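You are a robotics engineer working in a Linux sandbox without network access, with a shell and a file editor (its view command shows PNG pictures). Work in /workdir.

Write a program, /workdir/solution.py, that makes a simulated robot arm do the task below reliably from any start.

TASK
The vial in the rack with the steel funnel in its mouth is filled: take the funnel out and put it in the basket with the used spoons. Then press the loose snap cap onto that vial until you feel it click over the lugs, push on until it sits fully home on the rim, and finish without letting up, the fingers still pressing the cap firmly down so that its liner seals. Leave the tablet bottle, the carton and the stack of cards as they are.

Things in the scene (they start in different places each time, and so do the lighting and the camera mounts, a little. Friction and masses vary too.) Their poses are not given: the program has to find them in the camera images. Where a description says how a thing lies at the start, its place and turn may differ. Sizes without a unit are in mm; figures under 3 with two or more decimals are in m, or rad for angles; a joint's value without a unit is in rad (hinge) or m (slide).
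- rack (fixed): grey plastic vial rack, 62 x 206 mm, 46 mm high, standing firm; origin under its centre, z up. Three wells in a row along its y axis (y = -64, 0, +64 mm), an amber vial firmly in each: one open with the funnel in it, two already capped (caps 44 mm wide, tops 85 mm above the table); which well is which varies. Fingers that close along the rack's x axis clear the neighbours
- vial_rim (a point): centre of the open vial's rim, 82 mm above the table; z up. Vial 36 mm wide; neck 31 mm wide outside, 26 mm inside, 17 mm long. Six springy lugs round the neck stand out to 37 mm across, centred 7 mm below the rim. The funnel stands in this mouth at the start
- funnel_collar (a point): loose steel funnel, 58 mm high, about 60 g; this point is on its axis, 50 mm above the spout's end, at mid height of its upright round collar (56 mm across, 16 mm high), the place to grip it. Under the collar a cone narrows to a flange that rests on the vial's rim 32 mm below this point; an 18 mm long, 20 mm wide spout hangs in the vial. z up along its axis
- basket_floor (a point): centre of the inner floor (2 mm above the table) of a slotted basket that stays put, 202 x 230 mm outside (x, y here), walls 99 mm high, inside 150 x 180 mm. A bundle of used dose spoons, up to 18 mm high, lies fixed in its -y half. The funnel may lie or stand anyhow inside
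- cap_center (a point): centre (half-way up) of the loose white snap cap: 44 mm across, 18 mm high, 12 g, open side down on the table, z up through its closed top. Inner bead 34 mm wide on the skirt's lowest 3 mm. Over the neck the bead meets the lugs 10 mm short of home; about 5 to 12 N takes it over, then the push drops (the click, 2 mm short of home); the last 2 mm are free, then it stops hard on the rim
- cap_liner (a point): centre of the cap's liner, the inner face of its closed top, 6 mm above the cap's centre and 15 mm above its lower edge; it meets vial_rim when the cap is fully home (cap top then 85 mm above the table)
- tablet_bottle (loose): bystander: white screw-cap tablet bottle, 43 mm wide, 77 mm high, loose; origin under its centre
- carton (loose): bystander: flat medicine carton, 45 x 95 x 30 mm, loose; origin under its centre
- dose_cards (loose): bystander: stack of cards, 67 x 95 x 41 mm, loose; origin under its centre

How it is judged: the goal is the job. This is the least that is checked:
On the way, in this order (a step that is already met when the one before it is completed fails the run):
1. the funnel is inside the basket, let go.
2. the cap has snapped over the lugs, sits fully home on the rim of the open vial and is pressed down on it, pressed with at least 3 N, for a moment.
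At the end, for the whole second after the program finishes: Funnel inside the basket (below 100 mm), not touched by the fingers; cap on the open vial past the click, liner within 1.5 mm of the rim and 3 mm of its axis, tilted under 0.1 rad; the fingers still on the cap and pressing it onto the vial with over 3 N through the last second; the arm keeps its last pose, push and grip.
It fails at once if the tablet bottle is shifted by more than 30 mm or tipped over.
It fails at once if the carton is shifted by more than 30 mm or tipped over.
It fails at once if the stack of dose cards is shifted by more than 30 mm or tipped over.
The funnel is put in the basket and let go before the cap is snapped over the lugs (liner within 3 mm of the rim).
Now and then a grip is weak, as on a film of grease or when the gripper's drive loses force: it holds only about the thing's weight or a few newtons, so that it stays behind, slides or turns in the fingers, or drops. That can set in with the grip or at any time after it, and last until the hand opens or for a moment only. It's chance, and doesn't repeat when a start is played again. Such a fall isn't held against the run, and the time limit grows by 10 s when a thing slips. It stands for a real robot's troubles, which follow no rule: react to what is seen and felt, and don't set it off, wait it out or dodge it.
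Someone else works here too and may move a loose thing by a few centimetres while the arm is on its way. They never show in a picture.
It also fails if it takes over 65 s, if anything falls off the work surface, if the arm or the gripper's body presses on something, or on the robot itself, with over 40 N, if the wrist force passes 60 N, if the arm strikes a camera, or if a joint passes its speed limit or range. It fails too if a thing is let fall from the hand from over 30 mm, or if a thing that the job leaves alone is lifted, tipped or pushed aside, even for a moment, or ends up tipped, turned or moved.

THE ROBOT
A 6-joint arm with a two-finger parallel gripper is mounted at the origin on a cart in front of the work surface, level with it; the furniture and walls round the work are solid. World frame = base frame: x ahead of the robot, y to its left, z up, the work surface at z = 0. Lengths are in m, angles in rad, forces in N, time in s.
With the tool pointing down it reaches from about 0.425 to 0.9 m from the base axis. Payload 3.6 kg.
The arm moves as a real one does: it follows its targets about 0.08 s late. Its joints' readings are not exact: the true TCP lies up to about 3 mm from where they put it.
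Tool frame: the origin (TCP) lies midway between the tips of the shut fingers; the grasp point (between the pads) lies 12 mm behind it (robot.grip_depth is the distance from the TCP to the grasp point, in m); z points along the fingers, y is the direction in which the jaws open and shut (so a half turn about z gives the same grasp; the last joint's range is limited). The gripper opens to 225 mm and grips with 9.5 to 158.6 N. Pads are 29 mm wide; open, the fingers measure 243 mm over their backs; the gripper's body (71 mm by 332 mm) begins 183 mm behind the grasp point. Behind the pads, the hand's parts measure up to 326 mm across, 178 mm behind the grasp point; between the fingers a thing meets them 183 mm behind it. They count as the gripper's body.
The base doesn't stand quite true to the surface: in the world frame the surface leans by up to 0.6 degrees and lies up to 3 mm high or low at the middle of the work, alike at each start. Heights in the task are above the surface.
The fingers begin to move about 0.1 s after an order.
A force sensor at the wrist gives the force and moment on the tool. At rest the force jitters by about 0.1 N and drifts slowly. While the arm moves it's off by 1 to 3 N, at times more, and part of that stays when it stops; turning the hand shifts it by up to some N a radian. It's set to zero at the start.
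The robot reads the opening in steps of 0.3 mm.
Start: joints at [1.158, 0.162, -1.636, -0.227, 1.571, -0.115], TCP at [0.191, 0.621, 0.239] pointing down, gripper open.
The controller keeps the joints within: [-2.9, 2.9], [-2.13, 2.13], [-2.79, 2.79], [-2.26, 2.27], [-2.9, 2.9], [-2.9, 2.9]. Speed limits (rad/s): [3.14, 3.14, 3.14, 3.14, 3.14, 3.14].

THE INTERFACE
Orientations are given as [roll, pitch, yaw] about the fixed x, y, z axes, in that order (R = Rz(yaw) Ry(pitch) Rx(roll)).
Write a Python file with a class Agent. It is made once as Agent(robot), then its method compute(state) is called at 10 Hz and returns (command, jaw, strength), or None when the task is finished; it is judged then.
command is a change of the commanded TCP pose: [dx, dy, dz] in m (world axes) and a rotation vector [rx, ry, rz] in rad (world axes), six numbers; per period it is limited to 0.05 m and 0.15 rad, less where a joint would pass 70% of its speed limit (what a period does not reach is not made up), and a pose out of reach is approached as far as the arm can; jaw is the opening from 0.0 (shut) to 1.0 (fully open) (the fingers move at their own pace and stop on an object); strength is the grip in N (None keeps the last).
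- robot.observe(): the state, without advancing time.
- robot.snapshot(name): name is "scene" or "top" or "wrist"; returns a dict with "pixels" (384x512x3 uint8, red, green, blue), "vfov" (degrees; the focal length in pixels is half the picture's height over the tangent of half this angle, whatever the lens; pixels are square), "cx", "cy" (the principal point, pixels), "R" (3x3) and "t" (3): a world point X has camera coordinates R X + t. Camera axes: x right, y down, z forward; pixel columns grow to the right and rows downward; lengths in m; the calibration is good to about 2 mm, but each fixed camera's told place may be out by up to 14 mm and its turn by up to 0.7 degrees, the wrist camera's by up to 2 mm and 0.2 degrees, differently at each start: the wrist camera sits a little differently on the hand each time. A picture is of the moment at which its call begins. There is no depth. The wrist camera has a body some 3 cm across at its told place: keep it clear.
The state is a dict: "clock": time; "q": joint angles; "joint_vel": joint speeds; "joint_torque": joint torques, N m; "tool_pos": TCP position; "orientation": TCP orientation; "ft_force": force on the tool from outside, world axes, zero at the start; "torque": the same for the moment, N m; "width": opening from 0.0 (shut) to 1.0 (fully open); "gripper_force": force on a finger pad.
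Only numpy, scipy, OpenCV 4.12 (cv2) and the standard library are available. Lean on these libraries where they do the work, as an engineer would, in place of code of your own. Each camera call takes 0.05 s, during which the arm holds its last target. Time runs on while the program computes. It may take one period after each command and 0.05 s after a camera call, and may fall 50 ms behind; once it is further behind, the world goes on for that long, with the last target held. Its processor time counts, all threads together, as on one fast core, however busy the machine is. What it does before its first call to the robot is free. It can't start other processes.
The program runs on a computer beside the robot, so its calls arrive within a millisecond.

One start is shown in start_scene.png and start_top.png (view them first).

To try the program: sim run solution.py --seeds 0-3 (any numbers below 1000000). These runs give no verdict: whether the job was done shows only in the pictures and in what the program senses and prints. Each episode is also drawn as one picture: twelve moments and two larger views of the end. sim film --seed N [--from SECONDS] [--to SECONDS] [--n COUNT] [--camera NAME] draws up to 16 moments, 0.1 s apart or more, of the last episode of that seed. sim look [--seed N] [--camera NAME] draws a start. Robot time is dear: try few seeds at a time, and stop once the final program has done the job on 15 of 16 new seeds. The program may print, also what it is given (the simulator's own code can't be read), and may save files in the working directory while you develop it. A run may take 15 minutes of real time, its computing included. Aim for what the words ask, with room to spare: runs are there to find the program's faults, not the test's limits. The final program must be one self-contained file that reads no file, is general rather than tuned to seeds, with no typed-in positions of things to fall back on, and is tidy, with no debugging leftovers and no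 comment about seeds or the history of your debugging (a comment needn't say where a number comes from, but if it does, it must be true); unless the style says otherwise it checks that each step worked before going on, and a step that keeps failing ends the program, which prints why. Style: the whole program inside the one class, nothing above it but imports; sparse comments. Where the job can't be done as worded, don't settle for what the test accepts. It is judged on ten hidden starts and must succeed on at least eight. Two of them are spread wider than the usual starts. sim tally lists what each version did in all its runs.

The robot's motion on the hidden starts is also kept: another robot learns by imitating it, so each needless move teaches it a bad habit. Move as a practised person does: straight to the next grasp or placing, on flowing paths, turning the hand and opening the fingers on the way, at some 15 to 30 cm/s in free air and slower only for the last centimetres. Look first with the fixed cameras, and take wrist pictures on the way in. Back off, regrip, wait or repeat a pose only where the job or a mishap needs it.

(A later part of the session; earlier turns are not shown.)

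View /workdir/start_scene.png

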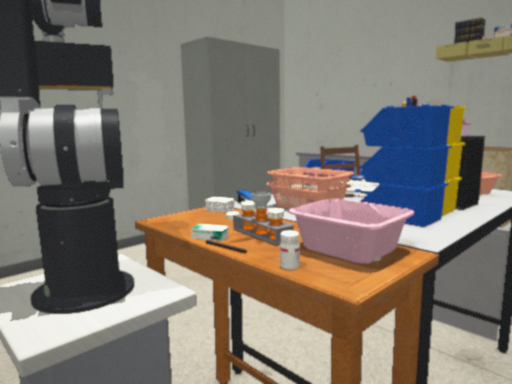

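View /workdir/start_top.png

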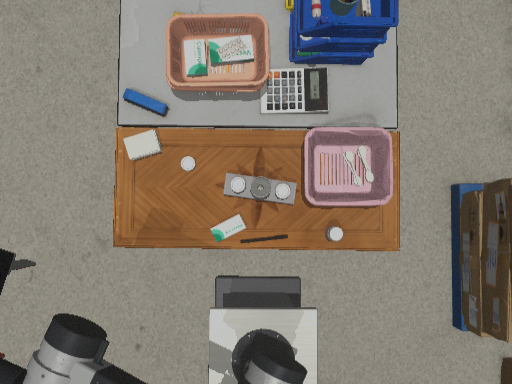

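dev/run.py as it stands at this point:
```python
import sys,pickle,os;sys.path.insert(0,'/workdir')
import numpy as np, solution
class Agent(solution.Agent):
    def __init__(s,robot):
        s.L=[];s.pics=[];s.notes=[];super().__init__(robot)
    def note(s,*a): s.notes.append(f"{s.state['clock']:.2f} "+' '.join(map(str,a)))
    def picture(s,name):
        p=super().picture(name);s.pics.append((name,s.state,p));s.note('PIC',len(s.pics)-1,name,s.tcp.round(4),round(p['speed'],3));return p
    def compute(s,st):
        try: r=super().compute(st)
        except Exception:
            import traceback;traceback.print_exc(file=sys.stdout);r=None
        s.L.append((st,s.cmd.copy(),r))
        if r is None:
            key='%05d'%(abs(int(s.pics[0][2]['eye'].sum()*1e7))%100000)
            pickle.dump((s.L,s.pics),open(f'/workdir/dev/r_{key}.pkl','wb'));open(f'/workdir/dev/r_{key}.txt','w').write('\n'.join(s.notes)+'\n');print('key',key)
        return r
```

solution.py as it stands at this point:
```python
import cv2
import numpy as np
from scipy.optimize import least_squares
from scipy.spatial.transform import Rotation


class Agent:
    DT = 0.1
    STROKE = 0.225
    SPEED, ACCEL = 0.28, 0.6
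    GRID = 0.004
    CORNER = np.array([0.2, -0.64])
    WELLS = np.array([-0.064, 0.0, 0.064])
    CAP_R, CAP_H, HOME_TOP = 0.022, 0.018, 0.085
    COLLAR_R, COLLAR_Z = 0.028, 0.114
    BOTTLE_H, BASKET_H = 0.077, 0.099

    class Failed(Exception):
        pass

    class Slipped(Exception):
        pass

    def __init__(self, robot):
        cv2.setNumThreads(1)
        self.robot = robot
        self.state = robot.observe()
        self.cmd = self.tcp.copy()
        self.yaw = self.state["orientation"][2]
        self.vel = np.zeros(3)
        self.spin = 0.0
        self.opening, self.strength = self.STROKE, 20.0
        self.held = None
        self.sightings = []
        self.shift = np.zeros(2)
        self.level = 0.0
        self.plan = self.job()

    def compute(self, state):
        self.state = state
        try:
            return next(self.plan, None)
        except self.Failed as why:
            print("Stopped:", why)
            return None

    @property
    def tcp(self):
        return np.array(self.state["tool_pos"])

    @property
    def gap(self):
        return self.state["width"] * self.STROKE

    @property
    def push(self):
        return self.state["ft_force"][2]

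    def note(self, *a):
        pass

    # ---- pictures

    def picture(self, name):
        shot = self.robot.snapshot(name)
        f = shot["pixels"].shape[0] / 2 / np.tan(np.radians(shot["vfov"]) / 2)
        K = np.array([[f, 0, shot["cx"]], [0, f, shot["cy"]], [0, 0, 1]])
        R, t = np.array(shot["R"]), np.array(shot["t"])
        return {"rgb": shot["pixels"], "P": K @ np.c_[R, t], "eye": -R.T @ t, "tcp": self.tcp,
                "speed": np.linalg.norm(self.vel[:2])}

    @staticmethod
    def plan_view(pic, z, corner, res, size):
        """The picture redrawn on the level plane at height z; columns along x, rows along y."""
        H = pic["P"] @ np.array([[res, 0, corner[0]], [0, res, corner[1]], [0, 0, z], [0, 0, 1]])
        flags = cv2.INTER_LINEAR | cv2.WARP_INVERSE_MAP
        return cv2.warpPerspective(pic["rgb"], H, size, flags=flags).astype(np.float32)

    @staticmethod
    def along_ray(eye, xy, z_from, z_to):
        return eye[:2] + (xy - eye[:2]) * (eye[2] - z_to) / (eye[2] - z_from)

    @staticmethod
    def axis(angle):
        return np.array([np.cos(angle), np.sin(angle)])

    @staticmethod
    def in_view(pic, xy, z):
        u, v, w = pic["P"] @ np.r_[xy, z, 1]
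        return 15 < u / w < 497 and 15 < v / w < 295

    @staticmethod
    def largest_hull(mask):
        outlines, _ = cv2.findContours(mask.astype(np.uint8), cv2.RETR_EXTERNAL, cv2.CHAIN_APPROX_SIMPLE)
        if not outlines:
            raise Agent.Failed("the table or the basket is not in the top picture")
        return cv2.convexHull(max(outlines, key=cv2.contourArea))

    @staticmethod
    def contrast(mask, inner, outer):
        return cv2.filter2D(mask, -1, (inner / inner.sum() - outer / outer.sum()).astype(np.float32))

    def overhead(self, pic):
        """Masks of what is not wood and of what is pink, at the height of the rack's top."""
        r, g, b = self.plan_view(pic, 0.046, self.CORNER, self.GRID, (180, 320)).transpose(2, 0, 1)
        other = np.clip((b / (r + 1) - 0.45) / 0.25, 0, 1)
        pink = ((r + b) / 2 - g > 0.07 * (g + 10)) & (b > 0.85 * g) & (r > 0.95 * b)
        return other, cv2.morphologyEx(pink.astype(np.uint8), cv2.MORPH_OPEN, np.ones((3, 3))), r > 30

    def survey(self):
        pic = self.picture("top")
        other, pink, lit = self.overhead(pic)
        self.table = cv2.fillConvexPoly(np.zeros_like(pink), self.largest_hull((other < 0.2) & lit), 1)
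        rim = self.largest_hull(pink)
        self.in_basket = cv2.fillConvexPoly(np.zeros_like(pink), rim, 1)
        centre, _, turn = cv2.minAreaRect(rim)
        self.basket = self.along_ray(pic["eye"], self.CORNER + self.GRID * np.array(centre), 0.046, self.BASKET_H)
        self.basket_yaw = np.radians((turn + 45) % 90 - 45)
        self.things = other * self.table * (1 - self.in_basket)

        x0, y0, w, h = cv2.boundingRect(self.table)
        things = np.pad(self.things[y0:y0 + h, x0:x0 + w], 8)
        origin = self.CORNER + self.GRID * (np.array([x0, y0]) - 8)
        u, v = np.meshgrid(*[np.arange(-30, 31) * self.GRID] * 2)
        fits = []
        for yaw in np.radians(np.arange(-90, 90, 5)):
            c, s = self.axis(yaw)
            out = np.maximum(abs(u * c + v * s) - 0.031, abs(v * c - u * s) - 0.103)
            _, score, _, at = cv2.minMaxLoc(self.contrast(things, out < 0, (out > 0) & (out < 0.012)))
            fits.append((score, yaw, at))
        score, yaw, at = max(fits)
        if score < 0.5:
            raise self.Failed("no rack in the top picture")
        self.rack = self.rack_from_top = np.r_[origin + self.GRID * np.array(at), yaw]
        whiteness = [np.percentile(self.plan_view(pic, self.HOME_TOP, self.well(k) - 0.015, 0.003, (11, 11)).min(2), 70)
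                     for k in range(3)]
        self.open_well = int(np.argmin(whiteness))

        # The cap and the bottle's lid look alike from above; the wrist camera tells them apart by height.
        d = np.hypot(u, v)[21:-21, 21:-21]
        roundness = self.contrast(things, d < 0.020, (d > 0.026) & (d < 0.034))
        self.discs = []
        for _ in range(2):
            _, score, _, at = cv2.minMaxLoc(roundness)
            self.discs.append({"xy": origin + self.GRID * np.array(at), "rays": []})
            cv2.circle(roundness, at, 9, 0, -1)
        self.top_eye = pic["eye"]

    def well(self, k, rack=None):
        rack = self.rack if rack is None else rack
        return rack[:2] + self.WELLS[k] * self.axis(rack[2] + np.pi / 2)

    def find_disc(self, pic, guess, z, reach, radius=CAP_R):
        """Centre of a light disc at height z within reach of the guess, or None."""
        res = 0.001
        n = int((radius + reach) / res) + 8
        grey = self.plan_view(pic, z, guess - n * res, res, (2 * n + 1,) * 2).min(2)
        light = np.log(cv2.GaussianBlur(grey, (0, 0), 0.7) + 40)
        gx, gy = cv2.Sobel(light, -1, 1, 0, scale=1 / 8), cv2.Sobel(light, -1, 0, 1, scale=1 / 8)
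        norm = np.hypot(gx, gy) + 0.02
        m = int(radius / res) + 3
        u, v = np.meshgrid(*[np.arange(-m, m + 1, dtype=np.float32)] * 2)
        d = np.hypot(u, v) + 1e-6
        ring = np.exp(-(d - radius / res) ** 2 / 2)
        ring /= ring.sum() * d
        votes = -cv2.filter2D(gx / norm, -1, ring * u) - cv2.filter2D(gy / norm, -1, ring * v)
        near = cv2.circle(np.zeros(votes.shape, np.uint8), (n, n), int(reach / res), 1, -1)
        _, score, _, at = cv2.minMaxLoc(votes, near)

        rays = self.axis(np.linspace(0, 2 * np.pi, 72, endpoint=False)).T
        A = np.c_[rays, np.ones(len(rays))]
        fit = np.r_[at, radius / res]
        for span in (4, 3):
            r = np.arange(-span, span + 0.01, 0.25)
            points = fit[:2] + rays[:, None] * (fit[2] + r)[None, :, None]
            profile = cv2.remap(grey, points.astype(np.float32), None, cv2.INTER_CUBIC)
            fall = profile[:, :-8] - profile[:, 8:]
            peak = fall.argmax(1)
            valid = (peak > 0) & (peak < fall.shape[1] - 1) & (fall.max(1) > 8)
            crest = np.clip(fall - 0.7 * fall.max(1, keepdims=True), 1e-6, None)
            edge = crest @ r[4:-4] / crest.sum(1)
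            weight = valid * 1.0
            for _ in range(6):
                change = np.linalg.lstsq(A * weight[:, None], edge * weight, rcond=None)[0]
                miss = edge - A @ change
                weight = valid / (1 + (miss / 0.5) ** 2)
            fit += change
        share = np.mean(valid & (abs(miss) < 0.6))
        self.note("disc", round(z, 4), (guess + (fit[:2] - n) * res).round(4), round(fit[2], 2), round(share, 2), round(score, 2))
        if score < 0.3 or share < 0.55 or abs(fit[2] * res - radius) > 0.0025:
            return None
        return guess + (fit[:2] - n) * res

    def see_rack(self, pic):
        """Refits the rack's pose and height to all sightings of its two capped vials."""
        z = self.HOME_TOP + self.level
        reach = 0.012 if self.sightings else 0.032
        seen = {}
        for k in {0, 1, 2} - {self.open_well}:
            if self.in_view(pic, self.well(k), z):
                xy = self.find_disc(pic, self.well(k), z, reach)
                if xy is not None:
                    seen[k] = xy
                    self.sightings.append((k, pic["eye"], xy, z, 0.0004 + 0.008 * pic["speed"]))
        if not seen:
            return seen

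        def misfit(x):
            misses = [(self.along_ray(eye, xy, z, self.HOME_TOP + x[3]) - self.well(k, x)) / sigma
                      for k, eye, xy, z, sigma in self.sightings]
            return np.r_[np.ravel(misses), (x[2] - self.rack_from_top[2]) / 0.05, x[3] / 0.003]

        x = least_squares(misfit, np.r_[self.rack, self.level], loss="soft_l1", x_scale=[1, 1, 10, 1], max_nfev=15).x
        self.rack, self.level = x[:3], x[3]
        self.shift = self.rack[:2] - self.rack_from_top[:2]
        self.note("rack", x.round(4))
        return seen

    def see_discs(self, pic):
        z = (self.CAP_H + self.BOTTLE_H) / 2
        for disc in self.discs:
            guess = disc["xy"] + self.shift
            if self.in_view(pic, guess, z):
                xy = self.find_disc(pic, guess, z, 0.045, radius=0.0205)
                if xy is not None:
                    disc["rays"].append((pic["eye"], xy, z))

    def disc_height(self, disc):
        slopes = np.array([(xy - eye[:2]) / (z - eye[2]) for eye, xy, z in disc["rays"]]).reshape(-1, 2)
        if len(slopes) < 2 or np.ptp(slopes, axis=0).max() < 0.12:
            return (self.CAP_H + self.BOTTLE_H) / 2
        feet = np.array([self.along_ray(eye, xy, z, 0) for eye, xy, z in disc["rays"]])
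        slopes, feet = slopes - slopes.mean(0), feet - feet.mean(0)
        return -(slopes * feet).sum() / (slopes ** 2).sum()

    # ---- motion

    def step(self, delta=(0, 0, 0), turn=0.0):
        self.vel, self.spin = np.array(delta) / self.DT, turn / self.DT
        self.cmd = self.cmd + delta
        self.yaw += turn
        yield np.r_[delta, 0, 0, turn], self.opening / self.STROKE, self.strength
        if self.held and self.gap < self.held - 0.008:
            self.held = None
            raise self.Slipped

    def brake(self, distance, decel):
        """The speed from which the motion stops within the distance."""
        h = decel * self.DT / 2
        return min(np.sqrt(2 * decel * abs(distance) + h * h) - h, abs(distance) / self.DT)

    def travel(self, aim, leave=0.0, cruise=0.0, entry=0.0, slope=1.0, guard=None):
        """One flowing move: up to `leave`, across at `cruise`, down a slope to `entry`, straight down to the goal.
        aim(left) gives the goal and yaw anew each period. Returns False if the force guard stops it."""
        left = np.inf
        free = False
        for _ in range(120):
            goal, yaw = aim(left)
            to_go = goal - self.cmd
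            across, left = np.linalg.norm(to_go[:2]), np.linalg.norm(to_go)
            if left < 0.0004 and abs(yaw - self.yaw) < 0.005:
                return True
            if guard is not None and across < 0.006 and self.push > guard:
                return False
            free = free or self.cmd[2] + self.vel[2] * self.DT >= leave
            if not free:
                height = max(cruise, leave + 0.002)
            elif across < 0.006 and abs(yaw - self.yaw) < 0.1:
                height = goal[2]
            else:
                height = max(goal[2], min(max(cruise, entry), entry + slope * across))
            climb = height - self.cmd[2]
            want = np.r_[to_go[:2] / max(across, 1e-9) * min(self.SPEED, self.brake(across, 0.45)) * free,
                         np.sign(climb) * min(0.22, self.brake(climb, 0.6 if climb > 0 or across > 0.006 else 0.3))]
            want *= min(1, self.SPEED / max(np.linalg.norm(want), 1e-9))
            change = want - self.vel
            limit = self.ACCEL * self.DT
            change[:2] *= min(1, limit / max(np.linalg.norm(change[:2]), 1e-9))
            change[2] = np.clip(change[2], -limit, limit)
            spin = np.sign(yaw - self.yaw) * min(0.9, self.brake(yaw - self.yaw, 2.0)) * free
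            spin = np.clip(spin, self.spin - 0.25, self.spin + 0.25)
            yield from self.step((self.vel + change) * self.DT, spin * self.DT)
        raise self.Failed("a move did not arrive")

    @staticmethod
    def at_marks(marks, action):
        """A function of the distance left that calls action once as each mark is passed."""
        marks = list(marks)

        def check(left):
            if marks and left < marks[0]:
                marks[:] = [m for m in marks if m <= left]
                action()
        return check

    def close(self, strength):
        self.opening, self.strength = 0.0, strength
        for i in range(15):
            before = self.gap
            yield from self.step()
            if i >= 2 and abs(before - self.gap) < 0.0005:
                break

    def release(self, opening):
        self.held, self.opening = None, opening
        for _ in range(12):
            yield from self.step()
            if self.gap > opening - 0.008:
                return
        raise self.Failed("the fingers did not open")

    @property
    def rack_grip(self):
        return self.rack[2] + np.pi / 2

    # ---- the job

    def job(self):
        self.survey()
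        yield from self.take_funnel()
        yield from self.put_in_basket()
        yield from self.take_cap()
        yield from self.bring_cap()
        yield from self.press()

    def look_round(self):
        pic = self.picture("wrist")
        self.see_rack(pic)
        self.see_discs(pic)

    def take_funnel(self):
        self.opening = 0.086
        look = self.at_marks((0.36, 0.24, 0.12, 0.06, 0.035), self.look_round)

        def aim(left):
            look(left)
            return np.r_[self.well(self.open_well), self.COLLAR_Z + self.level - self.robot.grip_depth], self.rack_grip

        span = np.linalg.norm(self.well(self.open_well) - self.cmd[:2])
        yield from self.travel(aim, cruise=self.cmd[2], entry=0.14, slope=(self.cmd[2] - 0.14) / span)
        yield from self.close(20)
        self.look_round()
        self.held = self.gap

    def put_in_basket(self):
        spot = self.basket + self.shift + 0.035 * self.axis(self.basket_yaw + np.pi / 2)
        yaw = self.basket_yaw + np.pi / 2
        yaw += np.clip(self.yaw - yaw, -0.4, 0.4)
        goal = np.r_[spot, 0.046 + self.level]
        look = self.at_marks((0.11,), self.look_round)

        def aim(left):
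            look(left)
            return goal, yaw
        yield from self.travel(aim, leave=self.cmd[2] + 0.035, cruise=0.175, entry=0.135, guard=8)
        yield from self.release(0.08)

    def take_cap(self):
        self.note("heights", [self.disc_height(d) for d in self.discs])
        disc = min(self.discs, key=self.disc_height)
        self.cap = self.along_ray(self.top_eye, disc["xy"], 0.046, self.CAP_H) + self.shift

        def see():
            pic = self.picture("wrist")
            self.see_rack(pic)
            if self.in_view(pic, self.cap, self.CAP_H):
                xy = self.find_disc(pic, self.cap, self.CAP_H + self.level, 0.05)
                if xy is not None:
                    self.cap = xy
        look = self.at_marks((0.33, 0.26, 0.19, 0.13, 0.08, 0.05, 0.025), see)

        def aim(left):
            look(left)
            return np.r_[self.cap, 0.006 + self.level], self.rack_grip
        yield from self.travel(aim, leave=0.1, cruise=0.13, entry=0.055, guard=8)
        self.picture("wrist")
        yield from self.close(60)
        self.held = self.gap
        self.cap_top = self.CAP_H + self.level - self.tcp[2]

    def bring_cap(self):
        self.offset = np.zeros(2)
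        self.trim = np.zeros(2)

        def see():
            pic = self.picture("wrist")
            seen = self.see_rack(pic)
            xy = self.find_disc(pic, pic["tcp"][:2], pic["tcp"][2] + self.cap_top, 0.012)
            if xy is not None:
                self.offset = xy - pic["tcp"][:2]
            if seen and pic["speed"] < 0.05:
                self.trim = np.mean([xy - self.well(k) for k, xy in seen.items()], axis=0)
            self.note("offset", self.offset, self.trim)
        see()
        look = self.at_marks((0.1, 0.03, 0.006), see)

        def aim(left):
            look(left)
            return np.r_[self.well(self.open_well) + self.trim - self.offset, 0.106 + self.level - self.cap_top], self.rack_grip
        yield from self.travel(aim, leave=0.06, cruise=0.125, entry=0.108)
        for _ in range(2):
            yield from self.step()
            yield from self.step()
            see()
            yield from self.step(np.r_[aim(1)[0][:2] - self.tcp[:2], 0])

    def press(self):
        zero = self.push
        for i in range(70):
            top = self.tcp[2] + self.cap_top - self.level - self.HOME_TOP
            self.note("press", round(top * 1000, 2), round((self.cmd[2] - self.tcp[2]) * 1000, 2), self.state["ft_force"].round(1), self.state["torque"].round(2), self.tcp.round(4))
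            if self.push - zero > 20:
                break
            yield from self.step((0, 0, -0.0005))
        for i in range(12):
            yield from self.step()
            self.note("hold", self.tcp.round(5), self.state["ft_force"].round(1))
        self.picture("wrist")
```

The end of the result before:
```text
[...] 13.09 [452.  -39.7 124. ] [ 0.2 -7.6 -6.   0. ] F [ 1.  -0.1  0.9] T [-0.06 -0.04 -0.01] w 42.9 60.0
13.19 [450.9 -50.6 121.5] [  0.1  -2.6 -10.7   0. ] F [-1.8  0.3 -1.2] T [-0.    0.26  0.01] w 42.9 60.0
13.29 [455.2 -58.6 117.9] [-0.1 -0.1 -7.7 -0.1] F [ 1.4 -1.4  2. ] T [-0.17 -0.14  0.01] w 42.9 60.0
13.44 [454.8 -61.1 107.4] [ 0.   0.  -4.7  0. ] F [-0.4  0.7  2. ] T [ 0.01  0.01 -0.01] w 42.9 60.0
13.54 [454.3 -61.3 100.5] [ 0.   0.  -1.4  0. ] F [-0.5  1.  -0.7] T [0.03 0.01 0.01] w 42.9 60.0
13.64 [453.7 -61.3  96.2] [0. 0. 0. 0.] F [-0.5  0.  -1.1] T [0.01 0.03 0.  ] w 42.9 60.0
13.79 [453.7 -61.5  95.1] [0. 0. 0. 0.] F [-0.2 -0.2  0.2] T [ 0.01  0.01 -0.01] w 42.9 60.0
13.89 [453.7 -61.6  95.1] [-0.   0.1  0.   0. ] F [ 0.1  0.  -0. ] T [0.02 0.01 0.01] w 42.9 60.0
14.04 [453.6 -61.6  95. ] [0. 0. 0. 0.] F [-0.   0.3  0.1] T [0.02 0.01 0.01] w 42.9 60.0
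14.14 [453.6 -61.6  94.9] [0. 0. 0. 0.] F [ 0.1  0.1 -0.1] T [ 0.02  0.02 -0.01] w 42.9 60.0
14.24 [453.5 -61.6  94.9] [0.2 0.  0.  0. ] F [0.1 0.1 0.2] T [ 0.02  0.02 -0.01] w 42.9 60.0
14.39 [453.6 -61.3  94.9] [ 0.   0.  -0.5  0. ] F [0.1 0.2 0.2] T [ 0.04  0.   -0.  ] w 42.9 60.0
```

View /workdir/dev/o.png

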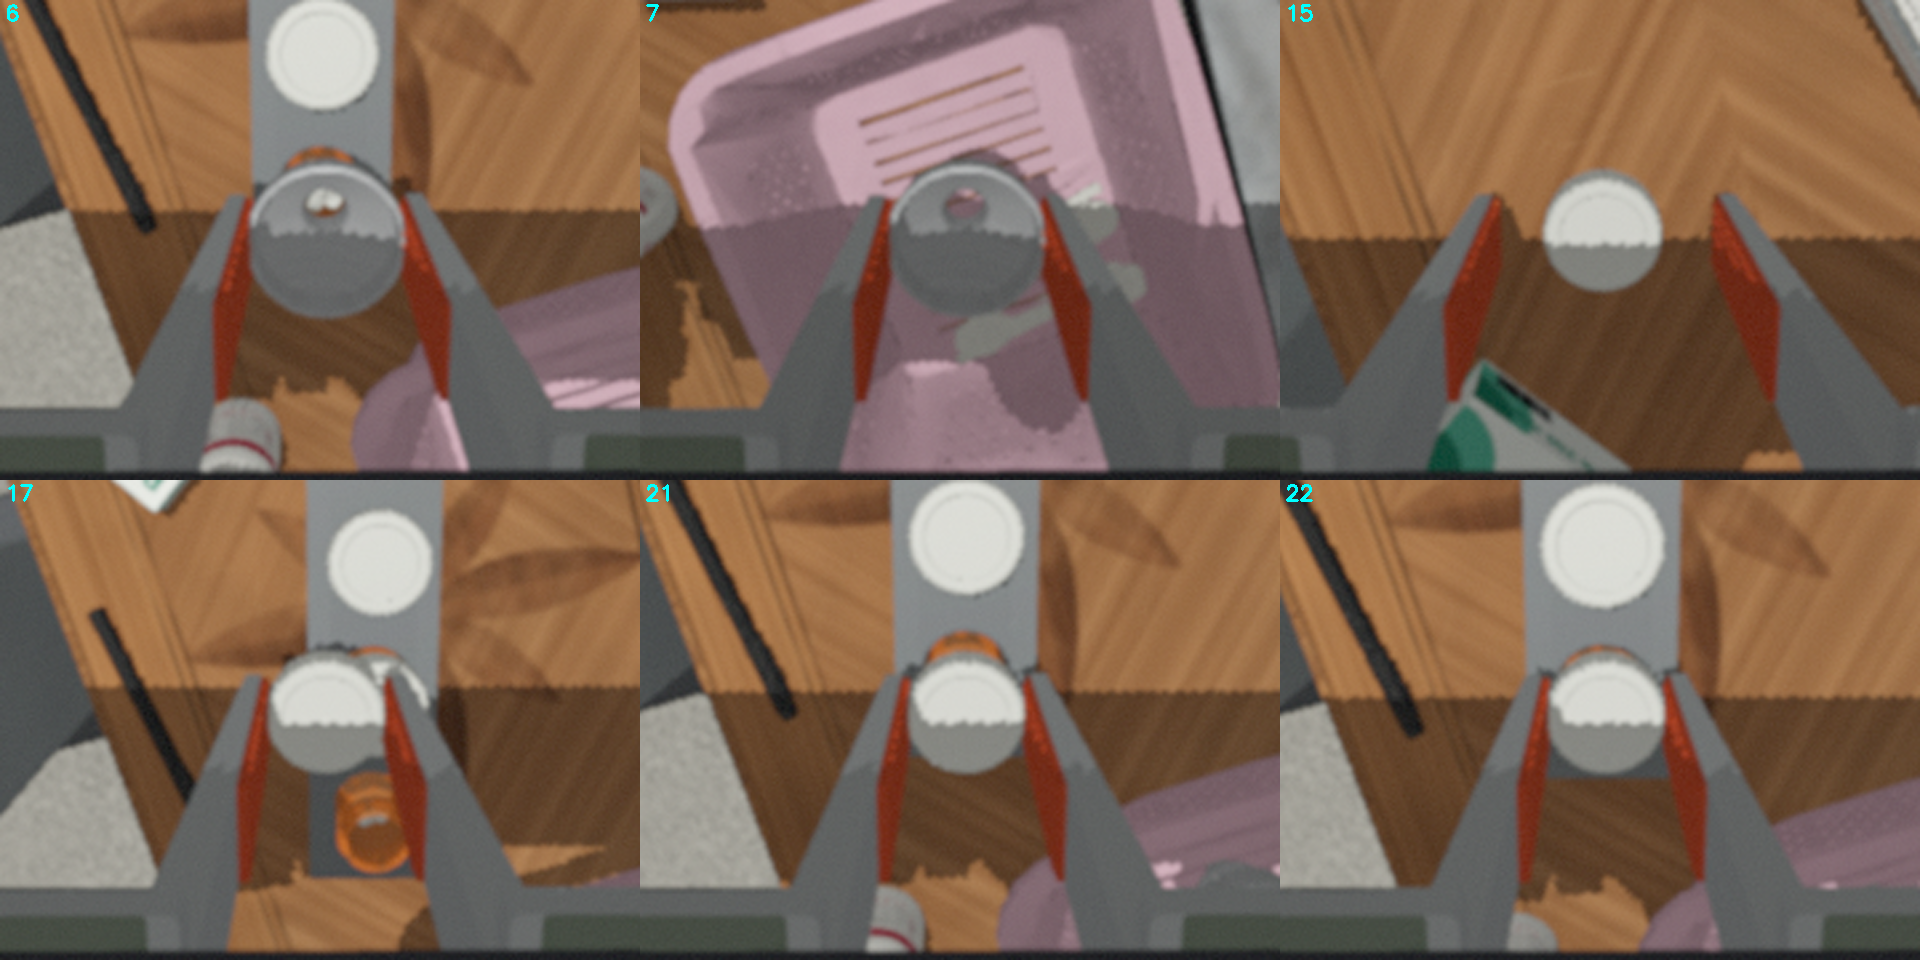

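```bash
cd /workdir; cat > dev/edit.py <<'E'
s=open('solution.py').read()
head=s[:s.index('    # ---- motion')]
head=head.replace('''    BOTTLE_H, BASKET_H = 0.077, 0.099
''','''    BOTTLE_H, BASKET_H = 0.077, 0.099
    TIP_Z = 0.006
    FIRM = 16.0
    TRIES = 4
''')
head=head.replace('''        self.level = 0.0
        self.plan''','''        self.level = 0.0
        self.trim = np.zeros(2)
        self.plan''')
head=head.replace('''        shot = self.robot.snapshot(name)
''','''        tcp = np.array(self.robot.observe()["tool_pos"])
        shot = self.robot.snapshot(name)
''').replace('"tcp": self.tcp,','"tcp": tcp,')
head=head.replace('''        """Masks of what is not wood and of what is pink, at the height of the rack's top."""''','''        """Maps of what is not wood, what is pink and the brightness, at the height of the rack's top."""''')
head=head.replace("np.ones((3, 3))), r > 30","np.ones((3, 3))), g")
head=head.replace('''        other, pink, lit = self.overhead(pic)
''','''        other, pink, light = self.first_view = self.overhead(pic)
''').replace("(other < 0.2) & lit","(other < 0.2) & (light > 20)")
head+='''    def see_open_vial(self, pic):
        """Whether the amber mouth of the open vial shows, with neither funnel nor cap on it."""
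        rgb = self.plan_view(pic, 0.082 + self.level, self.well(self.open_well) - 0.012, 0.002, (13, 13))
        return np.mean(rgb[..., 2] < 0.6 * rgb[..., 0]) > 0.4

    def newcomers(self):
        """Solid patches in a new top picture that were not in the first: (place, mask, brightness, in the basket)."""
        other, pink, light = self.overhead(self.picture("top"))
        was_other, was_pink, was_light = self.first_view
        on_table = (other > 0.5) & (was_other < 0.5) & (self.table > self.in_basket)
        on_table |= (other > 0.5) & (self.vacated > 0)
        in_basket = (other > 0.5) & (self.in_basket > pink) & ((was_pink > 0) | (light < 0.75 * was_light))
        new = cv2.morphologyEx((on_table | in_basket).astype(np.uint8), cv2.MORPH_OPEN, np.ones((4, 4)), anchor=(1, 1))
        count, labels, stats, centres = cv2.connectedComponentsWithStats(new)
        found = []
        for i in range(1, count):
            if 30 < stats[i, cv2.CC_STAT_AREA] < 300:
                mask = labels == i
                found.append({"xy": self.to_world(centres[i], 0.025), "mask": mask,
                              "white": np.median(light[mask]) > 0.85 * self.white,
                              "in_basket": self.in_basket[mask].mean() > 0.5})
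                self.note("new", stats[i, 4], found[-1]["xy"].round(3), np.median(light[mask]), self.white, found[-1]["in_basket"])
        return found

    def to_world(self, cell, z):
        return self.along_ray(self.top_eye, self.CORNER + self.GRID * np.array(cell), 0.046, z) + self.shift

    def to_cell(self, xy, z):
        return (self.along_ray(self.top_eye, xy - self.shift, z, 0.046) - self.CORNER) / self.GRID

    def fallen_funnel_pose(self, mask):
        """The collar's centre and the direction of the spout; the direction is None if the funnel is upright."""
        u, v = np.meshgrid(*[np.arange(-16, 17) * self.GRID] * 2)
        shapes = [(None, np.hypot(u, v) < 0.029)]
        for angle in np.radians(np.arange(0, 360, 10)):
            c, s = self.axis(angle)
            along, across = u * c + v * s, v * c - u * s
            outline = np.interp(along, [-0.019, -0.015, -0.007, 0.008, 0.03, 0.048, 0.05],
                                [0, 0.019, 0.029, 0.029, 0.014, 0.01, 0])
            shapes.append((angle, abs(across) < outline))
        fits = []
        for angle, shape in shapes:
            _, common, _, at = cv2.minMaxLoc(cv2.filter2D(mask.astype(np.float32), -1, shape.astype(np.float32)))
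            fits.append((common / (shape.sum() + mask.sum() - common), at, angle))
        _, at, angle = max(fits, key=lambda fit: fit[0])
        self.note("funnel fit", _, fits[0][0], angle)
        return self.to_world(at, 0.025), angle

    def free_yaw(self, xy, preferred):
        """The yaw nearest the preferred one at which the open fingers come down clear of other things."""
        obstacles = ((self.things > 0.5) | (self.in_basket > 0)) & (self.vacated == 0)
        room = cv2.distanceTransform((~obstacles).astype(np.uint8), cv2.DIST_L2, 3) * self.GRID
        side = self.opening / 2 + 0.006
        pads = np.array([(a, b) for a in (-0.015, 0, 0.015) for b in (-side, side)])

        def merit(yaw):
            c, s = self.axis(yaw)
            cells = self.to_cell(xy + pads @ [[c, s], [-s, c]], 0.03).round().astype(int)
            return min(room[cells[:, 1], cells[:, 0]].min(), 0.018) - 0.004 * abs(yaw - preferred)

        return max((self.within_wrist(preferred + turn, xy) for turn in np.arange(-6, 6) * np.pi / 12), key=merit)

'''
head=head.replace('''        self.top_eye = pic["eye"]
''','''        self.top_eye = pic["eye"]
        self.white = max(whiteness)
        self.vacated = np.zeros_like(pink)
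''')
tail='''    # ---- motion

    def step(self, delta=(0, 0, 0), turn=0.0):
        self.vel, self.spin = np.array(delta) / self.DT, turn / self.DT
        self.cmd = self.cmd + delta
        self.yaw += turn
        yield np.r_[delta, 0, 0, turn], self.opening / self.STROKE, self.strength
        if self.held and self.gap < self.held - 0.008:
            raise self.Slipped

    def brake(self, distance, decel):
        """The speed from which the motion stops within the distance."""
        h = decel * self.DT / 2
        return min(np.sqrt(2 * decel * abs(distance) + h * h) - h, abs(distance) / self.DT)

    def travel(self, aim, leave=0.0, cruise=0.0, entry=0.0, slope=1.0, guard=np.inf):
        """One flowing move: up to `leave`, across at `cruise`, down a slope to `entry`, then straight to the goal.
        aim(left) gives the goal and the yaw anew each period. Returns False if the hand meets `guard` newtons."""
        left = np.inf
        free = False
        for _ in range(120):
            goal, yaw = aim(left)
            to_go = goal - self.cmd
            across, left = np.linalg.norm(to_go[:2]), np.linalg.norm(to_go)
            if left < 0.0004 and abs(yaw - self.yaw) < 0.005:
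                return True
            if self.vel[2] < 0 and self.cmd[2] < entry and self.push > guard:
                yield from self.step(self.tcp - self.cmd + [0, 0, 0.001])
                self.vel = np.zeros(3)
                return False
            free = free or self.cmd[2] + self.vel[2] * self.DT >= leave
            if not free:
                height = max(cruise, leave + 0.002)
            elif across < 0.006 and abs(yaw - self.yaw) < 0.1:
                height = goal[2]
            else:
                height = max(goal[2], min(max(cruise, entry), entry + slope * across))
            climb = height - self.cmd[2]
            want = np.r_[to_go[:2] / max(across, 1e-9) * min(self.SPEED, self.brake(across, 0.45)) * free,
                         np.sign(climb) * min(0.22, self.brake(climb, 0.6 if climb > 0 or across > 0.006 else 0.3))]
            want *= min(1, self.SPEED / max(np.linalg.norm(want), 1e-9))
            change = want - self.vel
            limit = min(self.ACCEL * self.DT, 0.015 + np.linalg.norm(self.vel))
            change[:2] *= min(1, limit / max(np.linalg.norm(change[:2]), 1e-9))
            change[2] = np.clip(change[2], -limit, limit)
            spin = np.sign(yaw - self.yaw) * min(1.0, self.brake(yaw - self.yaw, 2.0)) * free
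            spin = np.clip(spin, self.spin - 0.25, self.spin + 0.25)
            yield from self.step((self.vel + change) * self.DT, spin * self.DT)
        raise self.Failed("a move did not arrive")

    def go_to(self, goal, yaw=None, **path):
        yaw = self.yaw if yaw is None else yaw
        return (yield from self.travel(lambda left: (np.array(goal), yaw), **path))

    def within_wrist(self, yaw, xy):
        """Of the yaws that give the same grasp, the nearest that the last joint reaches at xy."""
        bearing = np.arctan2(xy[1], xy[0])
        return min((y for y in yaw + np.pi * np.arange(-2, 3) if abs(y - bearing) < 2.75),
                   key=lambda y: abs(y - self.yaw))

    @staticmethod
    def at_marks(marks, action):
        """A function of the distance left that calls action once as each mark is passed."""
        marks = list(marks)

        def check(left):
            if marks and left < marks[0]:
                marks[:] = [m for m in marks if m <= left]
                action()
        return check

    def grip(self, strength, low, high, meanwhile=None):
        """Closes the fingers; True if they hold something of a width between low and high."""
        opening, self.opening, self.strength = self.opening, 0.0, strength
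        for i in range(15):
            before = self.gap
            yield from self.step()
            if i == 1 and meanwhile:
                meanwhile()
            if i >= 2 and (self.state["gripper_force"] > 0.9 * strength or abs(before - self.gap) < 0.0005):
                break
        self.note("grip", self.gap, self.state["gripper_force"])
        if low < self.gap < high and self.state["gripper_force"] > 0.5 * strength:
            self.held = self.gap
            return True
        yield from self.release(opening)
        return False

    def release(self, opening):
        """Opens the fingers, coming to a stop if the arm still moves."""
        self.held, self.opening = None, opening
        for _ in range(20):
            speed = np.linalg.norm(self.vel)
            yield from self.step(self.vel * self.DT * max(0, 1 - 0.09 / max(speed, 1e-9)))
            if self.gap > opening - 0.006 and not self.vel.any():
                return
        raise self.Failed("the fingers did not open")

    def stand_aside(self, side):
        """Clears the top camera's view of the table under the hand and returns what has newly come to lie there."""
        y = side * min(max(side * self.cmd[1], 0.0) + 0.22, 0.42) + 0.04
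        yield from self.go_to((0.48, y, 0.16), np.pi / 2, leave=0.13, cruise=0.16)
        before = self.newcomers()
        for _ in range(8):
            for _ in range(3):
                yield from self.step()
            now = self.newcomers()
            if all(any((a["mask"] ^ b["mask"]).sum() < 0.15 * a["mask"].sum() for b in before) for a in now):
                break
            before = now
        return now

    @property
    def rack_grip(self):
        return self.within_wrist(self.rack[2] + np.pi / 2, self.well(self.open_well))

    def entry_height(self, xy):
        """How low the hand may be before it is right over a thing on the table."""
        tall = [self.well(k) for k in range(3)] + [self.bottle]
        near = np.linalg.norm(np.array(tall) - xy, axis=1).min() < 0.11 or np.linalg.norm(self.basket - xy) < 0.22
        return 0.11 if near else 0.055

    # ---- the job

    def job(self):
        self.survey()
        yield from self.remove_funnel()
        yield from self.fit_cap()

    def look_round(self):
        pic = self.picture("wrist")
        self.see_rack(pic)
        self.see_discs(pic)

    def name_discs(self):
        cap, bottle = sorted(self.discs, key=self.disc_height)
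        self.note("heights", [self.disc_height(d) for d in self.discs])
        self.cap = self.along_ray(self.top_eye, cap["xy"], 0.046, self.CAP_H) + self.shift
        self.bottle = bottle["xy"] + self.shift

    def remove_funnel(self):
        fallen = None
        for _ in range(self.TRIES):
            try:
                lowest = yield from (self.take_funnel() if fallen is None else self.take_fallen_funnel(fallen))
                if self.held:
                    yield from self.put_in_basket(lowest)
                    return
                print("No hold on the funnel")
            except self.Slipped:
                print("The funnel slipped")
                yield from self.release(0.082)
            over_vial = np.linalg.norm(self.cmd[:2] - self.well(self.open_well)) < 0.03
            if fallen is None and over_vial and not self.see_open_vial(self.picture("wrist")):
                continue
            self.name_discs()
            found = [thing for thing in (yield from self.stand_aside(+1)) if not thing["white"]]
            fallen = max(found, key=lambda thing: thing["mask"].sum(), default=None)
            if fallen is None and self.see_open_vial(self.picture("top")):
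                raise self.Failed("the funnel fell and cannot be seen")
            if fallen and fallen["in_basket"]:
                return
        raise self.Failed("the funnel could not be brought to the basket")

    def take_funnel(self):
        """Grips the collar; returns how far the funnel reaches below the fingertips."""
        self.opening = 0.082
        look = self.at_marks((0.36, 0.22, 0.09, 0.035), self.look_round)

        def aim(left):
            look(left)
            if left < 0.02 and not self.sightings:
                raise self.Failed("the wrist camera does not find the rack")
            return np.r_[self.well(self.open_well), self.COLLAR_Z + self.level - self.robot.grip_depth], self.rack_grip

        span = np.linalg.norm(self.well(self.open_well) - self.cmd[:2])
        slope = max(self.cmd[2] - 0.14, 0) / max(span, 0.01)
        if (yield from self.travel(aim, cruise=self.cmd[2], entry=0.14, slope=slope, guard=10)):
            yield from self.grip(25, 0.05, 0.062, self.look_round)
        return 0.05 - self.robot.grip_depth

    def take_fallen_funnel(self, fallen):
        xy, spout = self.fallen_funnel_pose(fallen["mask"])
        yaw = self.free_yaw(xy, self.yaw) if spout is None else self.within_wrist(spout, xy)
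        goal = np.r_[xy, self.TIP_Z + self.level]
        yield from self.go_to(goal, yaw, cruise=0.14, entry=max(self.entry_height(xy), 0.075), guard=8)
        yield from self.grip(25, 0.03, 0.072)
        return self.tcp[2] - self.level

    def put_in_basket(self, lowest):
        across = self.basket_yaw + np.pi / 2
        spot = self.basket + self.shift + 0.035 * self.axis(across)
        square = across + np.pi / 2 * np.round((self.yaw - across) / (np.pi / 2))
        yaw = min(square + np.clip(self.yaw - square, -0.3, 0.3), np.arctan2(spot[1], spot[0]) + 2.75)
        goal = np.r_[spot, 0.007 + lowest + self.level]
        look = self.at_marks((np.linalg.norm(spot - self.cmd[:2]) - 0.02, 0.03), self.look_round)

        def aim(left):
            look(np.linalg.norm(spot - self.cmd[:2]))
            return goal, yaw

        leave = 0.1 + lowest
        yield from self.travel(aim, leave=leave, cruise=leave + 0.03, entry=leave + 0.02, guard=8)
        if self.tcp[2] - goal[2] > 0.025:
            raise self.Failed("the funnel met something above the basket's floor")
        yield from self.release(0.076)

    def fit_cap(self):
        self.name_discs()
        cv2.circle(self.vacated, tuple(self.to_cell(self.cap, self.CAP_H).round().astype(int)), 8, 1, -1)
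        on_vial = False
        for _ in range(self.TRIES + 1):
            try:
                if on_vial:
                    yield from self.regrip_on_vial()
                else:
                    yield from self.take_cap()
                    if self.held:
                        yield from self.bring_cap()
                if self.held and (yield from self.seat_cap(on_vial)):
                    return
                print("The cap is not held firmly")
            except self.Slipped:
                print("The cap slipped")
            yield from self.release(0.066)
            on_vial = yield from self.find_cap_again()
        raise self.Failed("the cap could not be pressed home")

    def find_cap_again(self):
        """True if the cap sits on the vial; otherwise finds it on the table."""
        well = self.well(self.open_well)
        pic = self.picture("wrist")
        if np.linalg.norm(self.cmd[:2] - well) < 0.02:
            if self.find_disc(pic, well, 0.092 + self.level, 0.008) is not None:
                return True
        elif np.linalg.norm(self.cmd[:2] - self.cap) < 0.03:
            for _ in range(3):
                yield from self.step()
            if self.see_cap(self.picture("wrist")):
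                return False
        found = [thing for thing in (yield from self.stand_aside(-1)) if not thing["in_basket"]]
        if found:
            self.cap = max(found, key=lambda thing: (thing["white"], thing["mask"].sum()))["xy"]
            return False
        if self.see_open_vial(self.picture("top")):
            raise self.Failed("the cap fell and cannot be seen")
        return True

    def see_cap(self, pic):
        if not self.in_view(pic, self.cap, self.CAP_H):
            return False
        xy = self.find_disc(pic, self.cap, self.CAP_H + self.level, 0.06)
        lid = self.along_ray(pic["eye"], self.bottle, self.BOTTLE_H, self.CAP_H)
        if xy is None or np.linalg.norm(xy - lid) < 0.02:
            return False
        self.cap = xy
        return True

    def take_cap(self):
        self.opening = 0.076
        yaw = self.free_yaw(self.cap, self.rack_grip)

        def see():
            nonlocal yaw
            before = self.cap
            pic = self.picture("wrist")
            self.see_rack(pic)
            if self.see_cap(pic) and np.linalg.norm(self.cap - before) > 0.008:
                yaw = self.free_yaw(self.cap, yaw)

        look = self.at_marks((0.22, 0.13, 0.08, 0.04), see)

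        def aim(left):
            look(left)
            return np.r_[self.cap, self.TIP_Z + self.level], yaw

        far = np.linalg.norm(self.cap - self.cmd[:2]) > 0.07
        entry = self.entry_height(self.cap) if far else 0.04
        if not (yield from self.travel(aim, leave=0.105 if far else 0, cruise=0.13 if far else 0, entry=entry, guard=8)):
            return
        if (yield from self.grip(60, 0.04, 0.047, self.check_funnel)):
            self.cap_top = self.CAP_H + self.level - self.tcp[2]
            self.offset = None
            self.see_held_cap(self.picture("wrist"))

    def check_funnel(self):
        found = self.newcomers()

    def see_held_cap(self, pic):
        """Measures where the cap's axis lies in the hand. A later shift along the line of sight is a slide."""
        tcp, (c, s) = pic["tcp"], self.axis(self.yaw)
        z = tcp[2] + self.cap_top
        xy = self.find_disc(pic, tcp[:2], z, 0.014)
        if xy is None:
            return False
        offset = np.array([[c, s], [-s, c]]) @ (xy - tcp[:2])
        if self.offset is not None and offset[0] - self.offset[0] > 0.0012:
            lean = (pic["eye"][:2] - xy) @ (c, s) / (pic["eye"][2] - z)
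            self.cap_top -= (offset[0] - self.offset[0]) / lean
        else:
            self.offset = offset
        self.note("offset", offset, self.cap_top)
        return True

    def see_both(self):
        """The held cap and the capped vials in one picture, so that the camera's own error cancels."""
        pic = self.picture("wrist")
        seen = self.see_rack(pic)
        if seen:
            self.trim = np.mean([xy - self.well(k) for k, xy in seen.items()], axis=0)
        self.see_held_cap(pic)

    def over_vial(self, short):
        """The TCP position that puts the held cap on the vial's axis, `short` of home."""
        c, s = self.axis(self.rack_grip)
        offset = np.zeros(2) if self.offset is None else self.offset @ [[c, s], [-s, c]]
        return np.r_[self.well(self.open_well) + self.trim - offset, self.HOME_TOP + self.level + short - self.cap_top]

    def bring_cap(self):
        look = self.at_marks((0.02,), self.see_both)

        def aim(left):
            look(left)
            return self.over_vial(0.025), self.rack_grip

        leave = self.entry_height(self.cap)
        yield from self.travel(aim, leave=leave, cruise=0.125, entry=0.11)

    def regrip_on_vial(self):
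        goal = np.r_[self.well(self.open_well) + self.trim, 0.078 + self.level]
        far = np.linalg.norm(goal[:2] - self.cmd[:2]) > 0.01
        yield from self.go_to(goal, self.rack_grip, leave=0.11 * far, cruise=0.125 * far, entry=0.11 * far, guard=8)
        if (yield from self.grip(60, 0.04, 0.047)):
            short = self.cap_short_of_home()
            self.cap_top = self.HOME_TOP + self.level + (0.01 if short is None else short) - self.tcp[2]

    def cap_short_of_home(self):
        """The height of the cap on the vial above its seat: where the ray to its centre passes the vial's axis."""
        pic = self.picture("wrist")
        z, well = self.HOME_TOP + self.level, self.well(self.open_well)
        seen = self.see_rack(pic)
        well = well + (np.mean([xy - self.well(k) for k, xy in seen.items()], axis=0) if seen else self.trim)
        xy = self.find_disc(pic, well, z, 0.01)
        if xy is None:
            return None
        lean = (pic["eye"][:2] - xy) / (pic["eye"][2] - z)
        self.note("short", (well - xy) @ lean / (lean @ lean))
        return (well - xy) @ lean / (lean @ lean)

    def seat_cap(self, on_neck):
        """Presses the cap on, shifting a little if it lands on the rim. False if it slides in the fingers."""
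        c, s = self.axis(self.yaw)
        for a, b in ((0, 0), (1, 0), (-1, 0), (0, 1), (0, -1), (2, 0), (-2, 0)):
            nudge = 0.0016 * np.array([a * c - b * s, a * s + b * c])
            outcome = yield from self.press(nudge, on_neck)
            if outcome != "blocked":
                return outcome == "home"
            print("The cap did not go over the neck")
            on_neck = False
            yield from self.go_to(np.r_[self.cmd[:2], self.over_vial(0.022)[2]])
        raise self.Failed("the cap does not go over the vial's neck")

    def press(self, nudge, on_neck):
        if not on_neck:
            self.see_both()
        rest = [] if not on_neck else [self.push]
        peak, clicked, firm = 0.0, False, 0
        for _ in range(80):
            short = self.tcp[2] - self.over_vial(0)[2]
            side = np.zeros(2)
            if not on_neck and (short > 0.0175 or not rest):
                rest.append(self.push)
                side = 0.5 * (self.over_vial(0)[:2] + nudge - self.tcp[:2])
            force = self.push - np.median(rest[-3:])
            self.note("press", round(short * 1000, 2), round(force, 1), self.state["ft_force"].round(1), ((self.over_vial(0)[:2] - self.tcp[:2]) * 1000).round(2), clicked)
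            peak = max(peak, force)
            clicked = clicked or (peak > 3 and force < peak / 3)
            if short < -0.005:
                return "slid"
            if (short > 0.0125 and force > 6 and not on_neck) or (short > 0.005 and force > 24):
                return "blocked"
            at_seat = short < 0.005 and (clicked or on_neck or force > self.FIRM)
            firm = firm + 1 if at_seat and force > self.FIRM - 2 else 0
            if firm == 4:
                seen = self.cap_short_of_home()
                return "home" if seen is None or seen < 0.005 else "blocked"
            if at_seat:
                down = np.clip((self.FIRM - force) * 4e-5, -0.0003, 0.0008) if firm == 0 or force > self.FIRM + 6 else 0
            else:
                down = 0.002 if short > 0.019 else 0.0013
            yield from self.step(np.r_[side, -down])
        return "slid"
'''
open('solution.py','w').write(head+tail)
E
python3 dev/edit.py; rm dev/r_*; sim run dev/run.py --seeds 1-4
```

```text
seed 1: ran (17.58 s, 0.13 s of it while the program computed)
  peaks (forces smoothed over 0.04 s; joint_speed as a share of its limit): {'wrist_N': 19.27, 'joint_speed': 0.42}
  printed:
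    key 48429
seed 2: ran (17.24 s, 0.19 s of it while the program computed)
  peaks (forces smoothed over 0.04 s; joint_speed as a share of its limit): {'wrist_N': 21.59, 'joint_speed': 0.23}; upsets: ['cap was moved 19 mm at 8.8 s']
  printed:
    key 40113
seed 3: ran (18.26 s, 0.11 s of it while the program computed)
  peaks (forces smoothed over 0.04 s; joint_speed as a share of its limit): {'wrist_N': 16.91, 'joint_speed': 0.34}; upsets: ['cap was moved 25 mm at 1.1 s']
  printed:
    key 18281
seed 4: ran (17.04 s, 0.19 s of it while the program computed)
  peaks (forces smoothed over 0.04 s; joint_speed as a share of its limit): {'wrist_N': 18.34, 'joint_speed': 0.29}
  printed:
    key 89223
seed 1 drawn, picture: /workdir/pics/film_19_1.png
seed 2 drawn, picture: /workdir/pics/film_19_2.png
seed 3 drawn, picture: /workdir/pics/film_19_3.png
seed 4 drawn, picture: /workdir/pics/film_19_4.png
4 run
```

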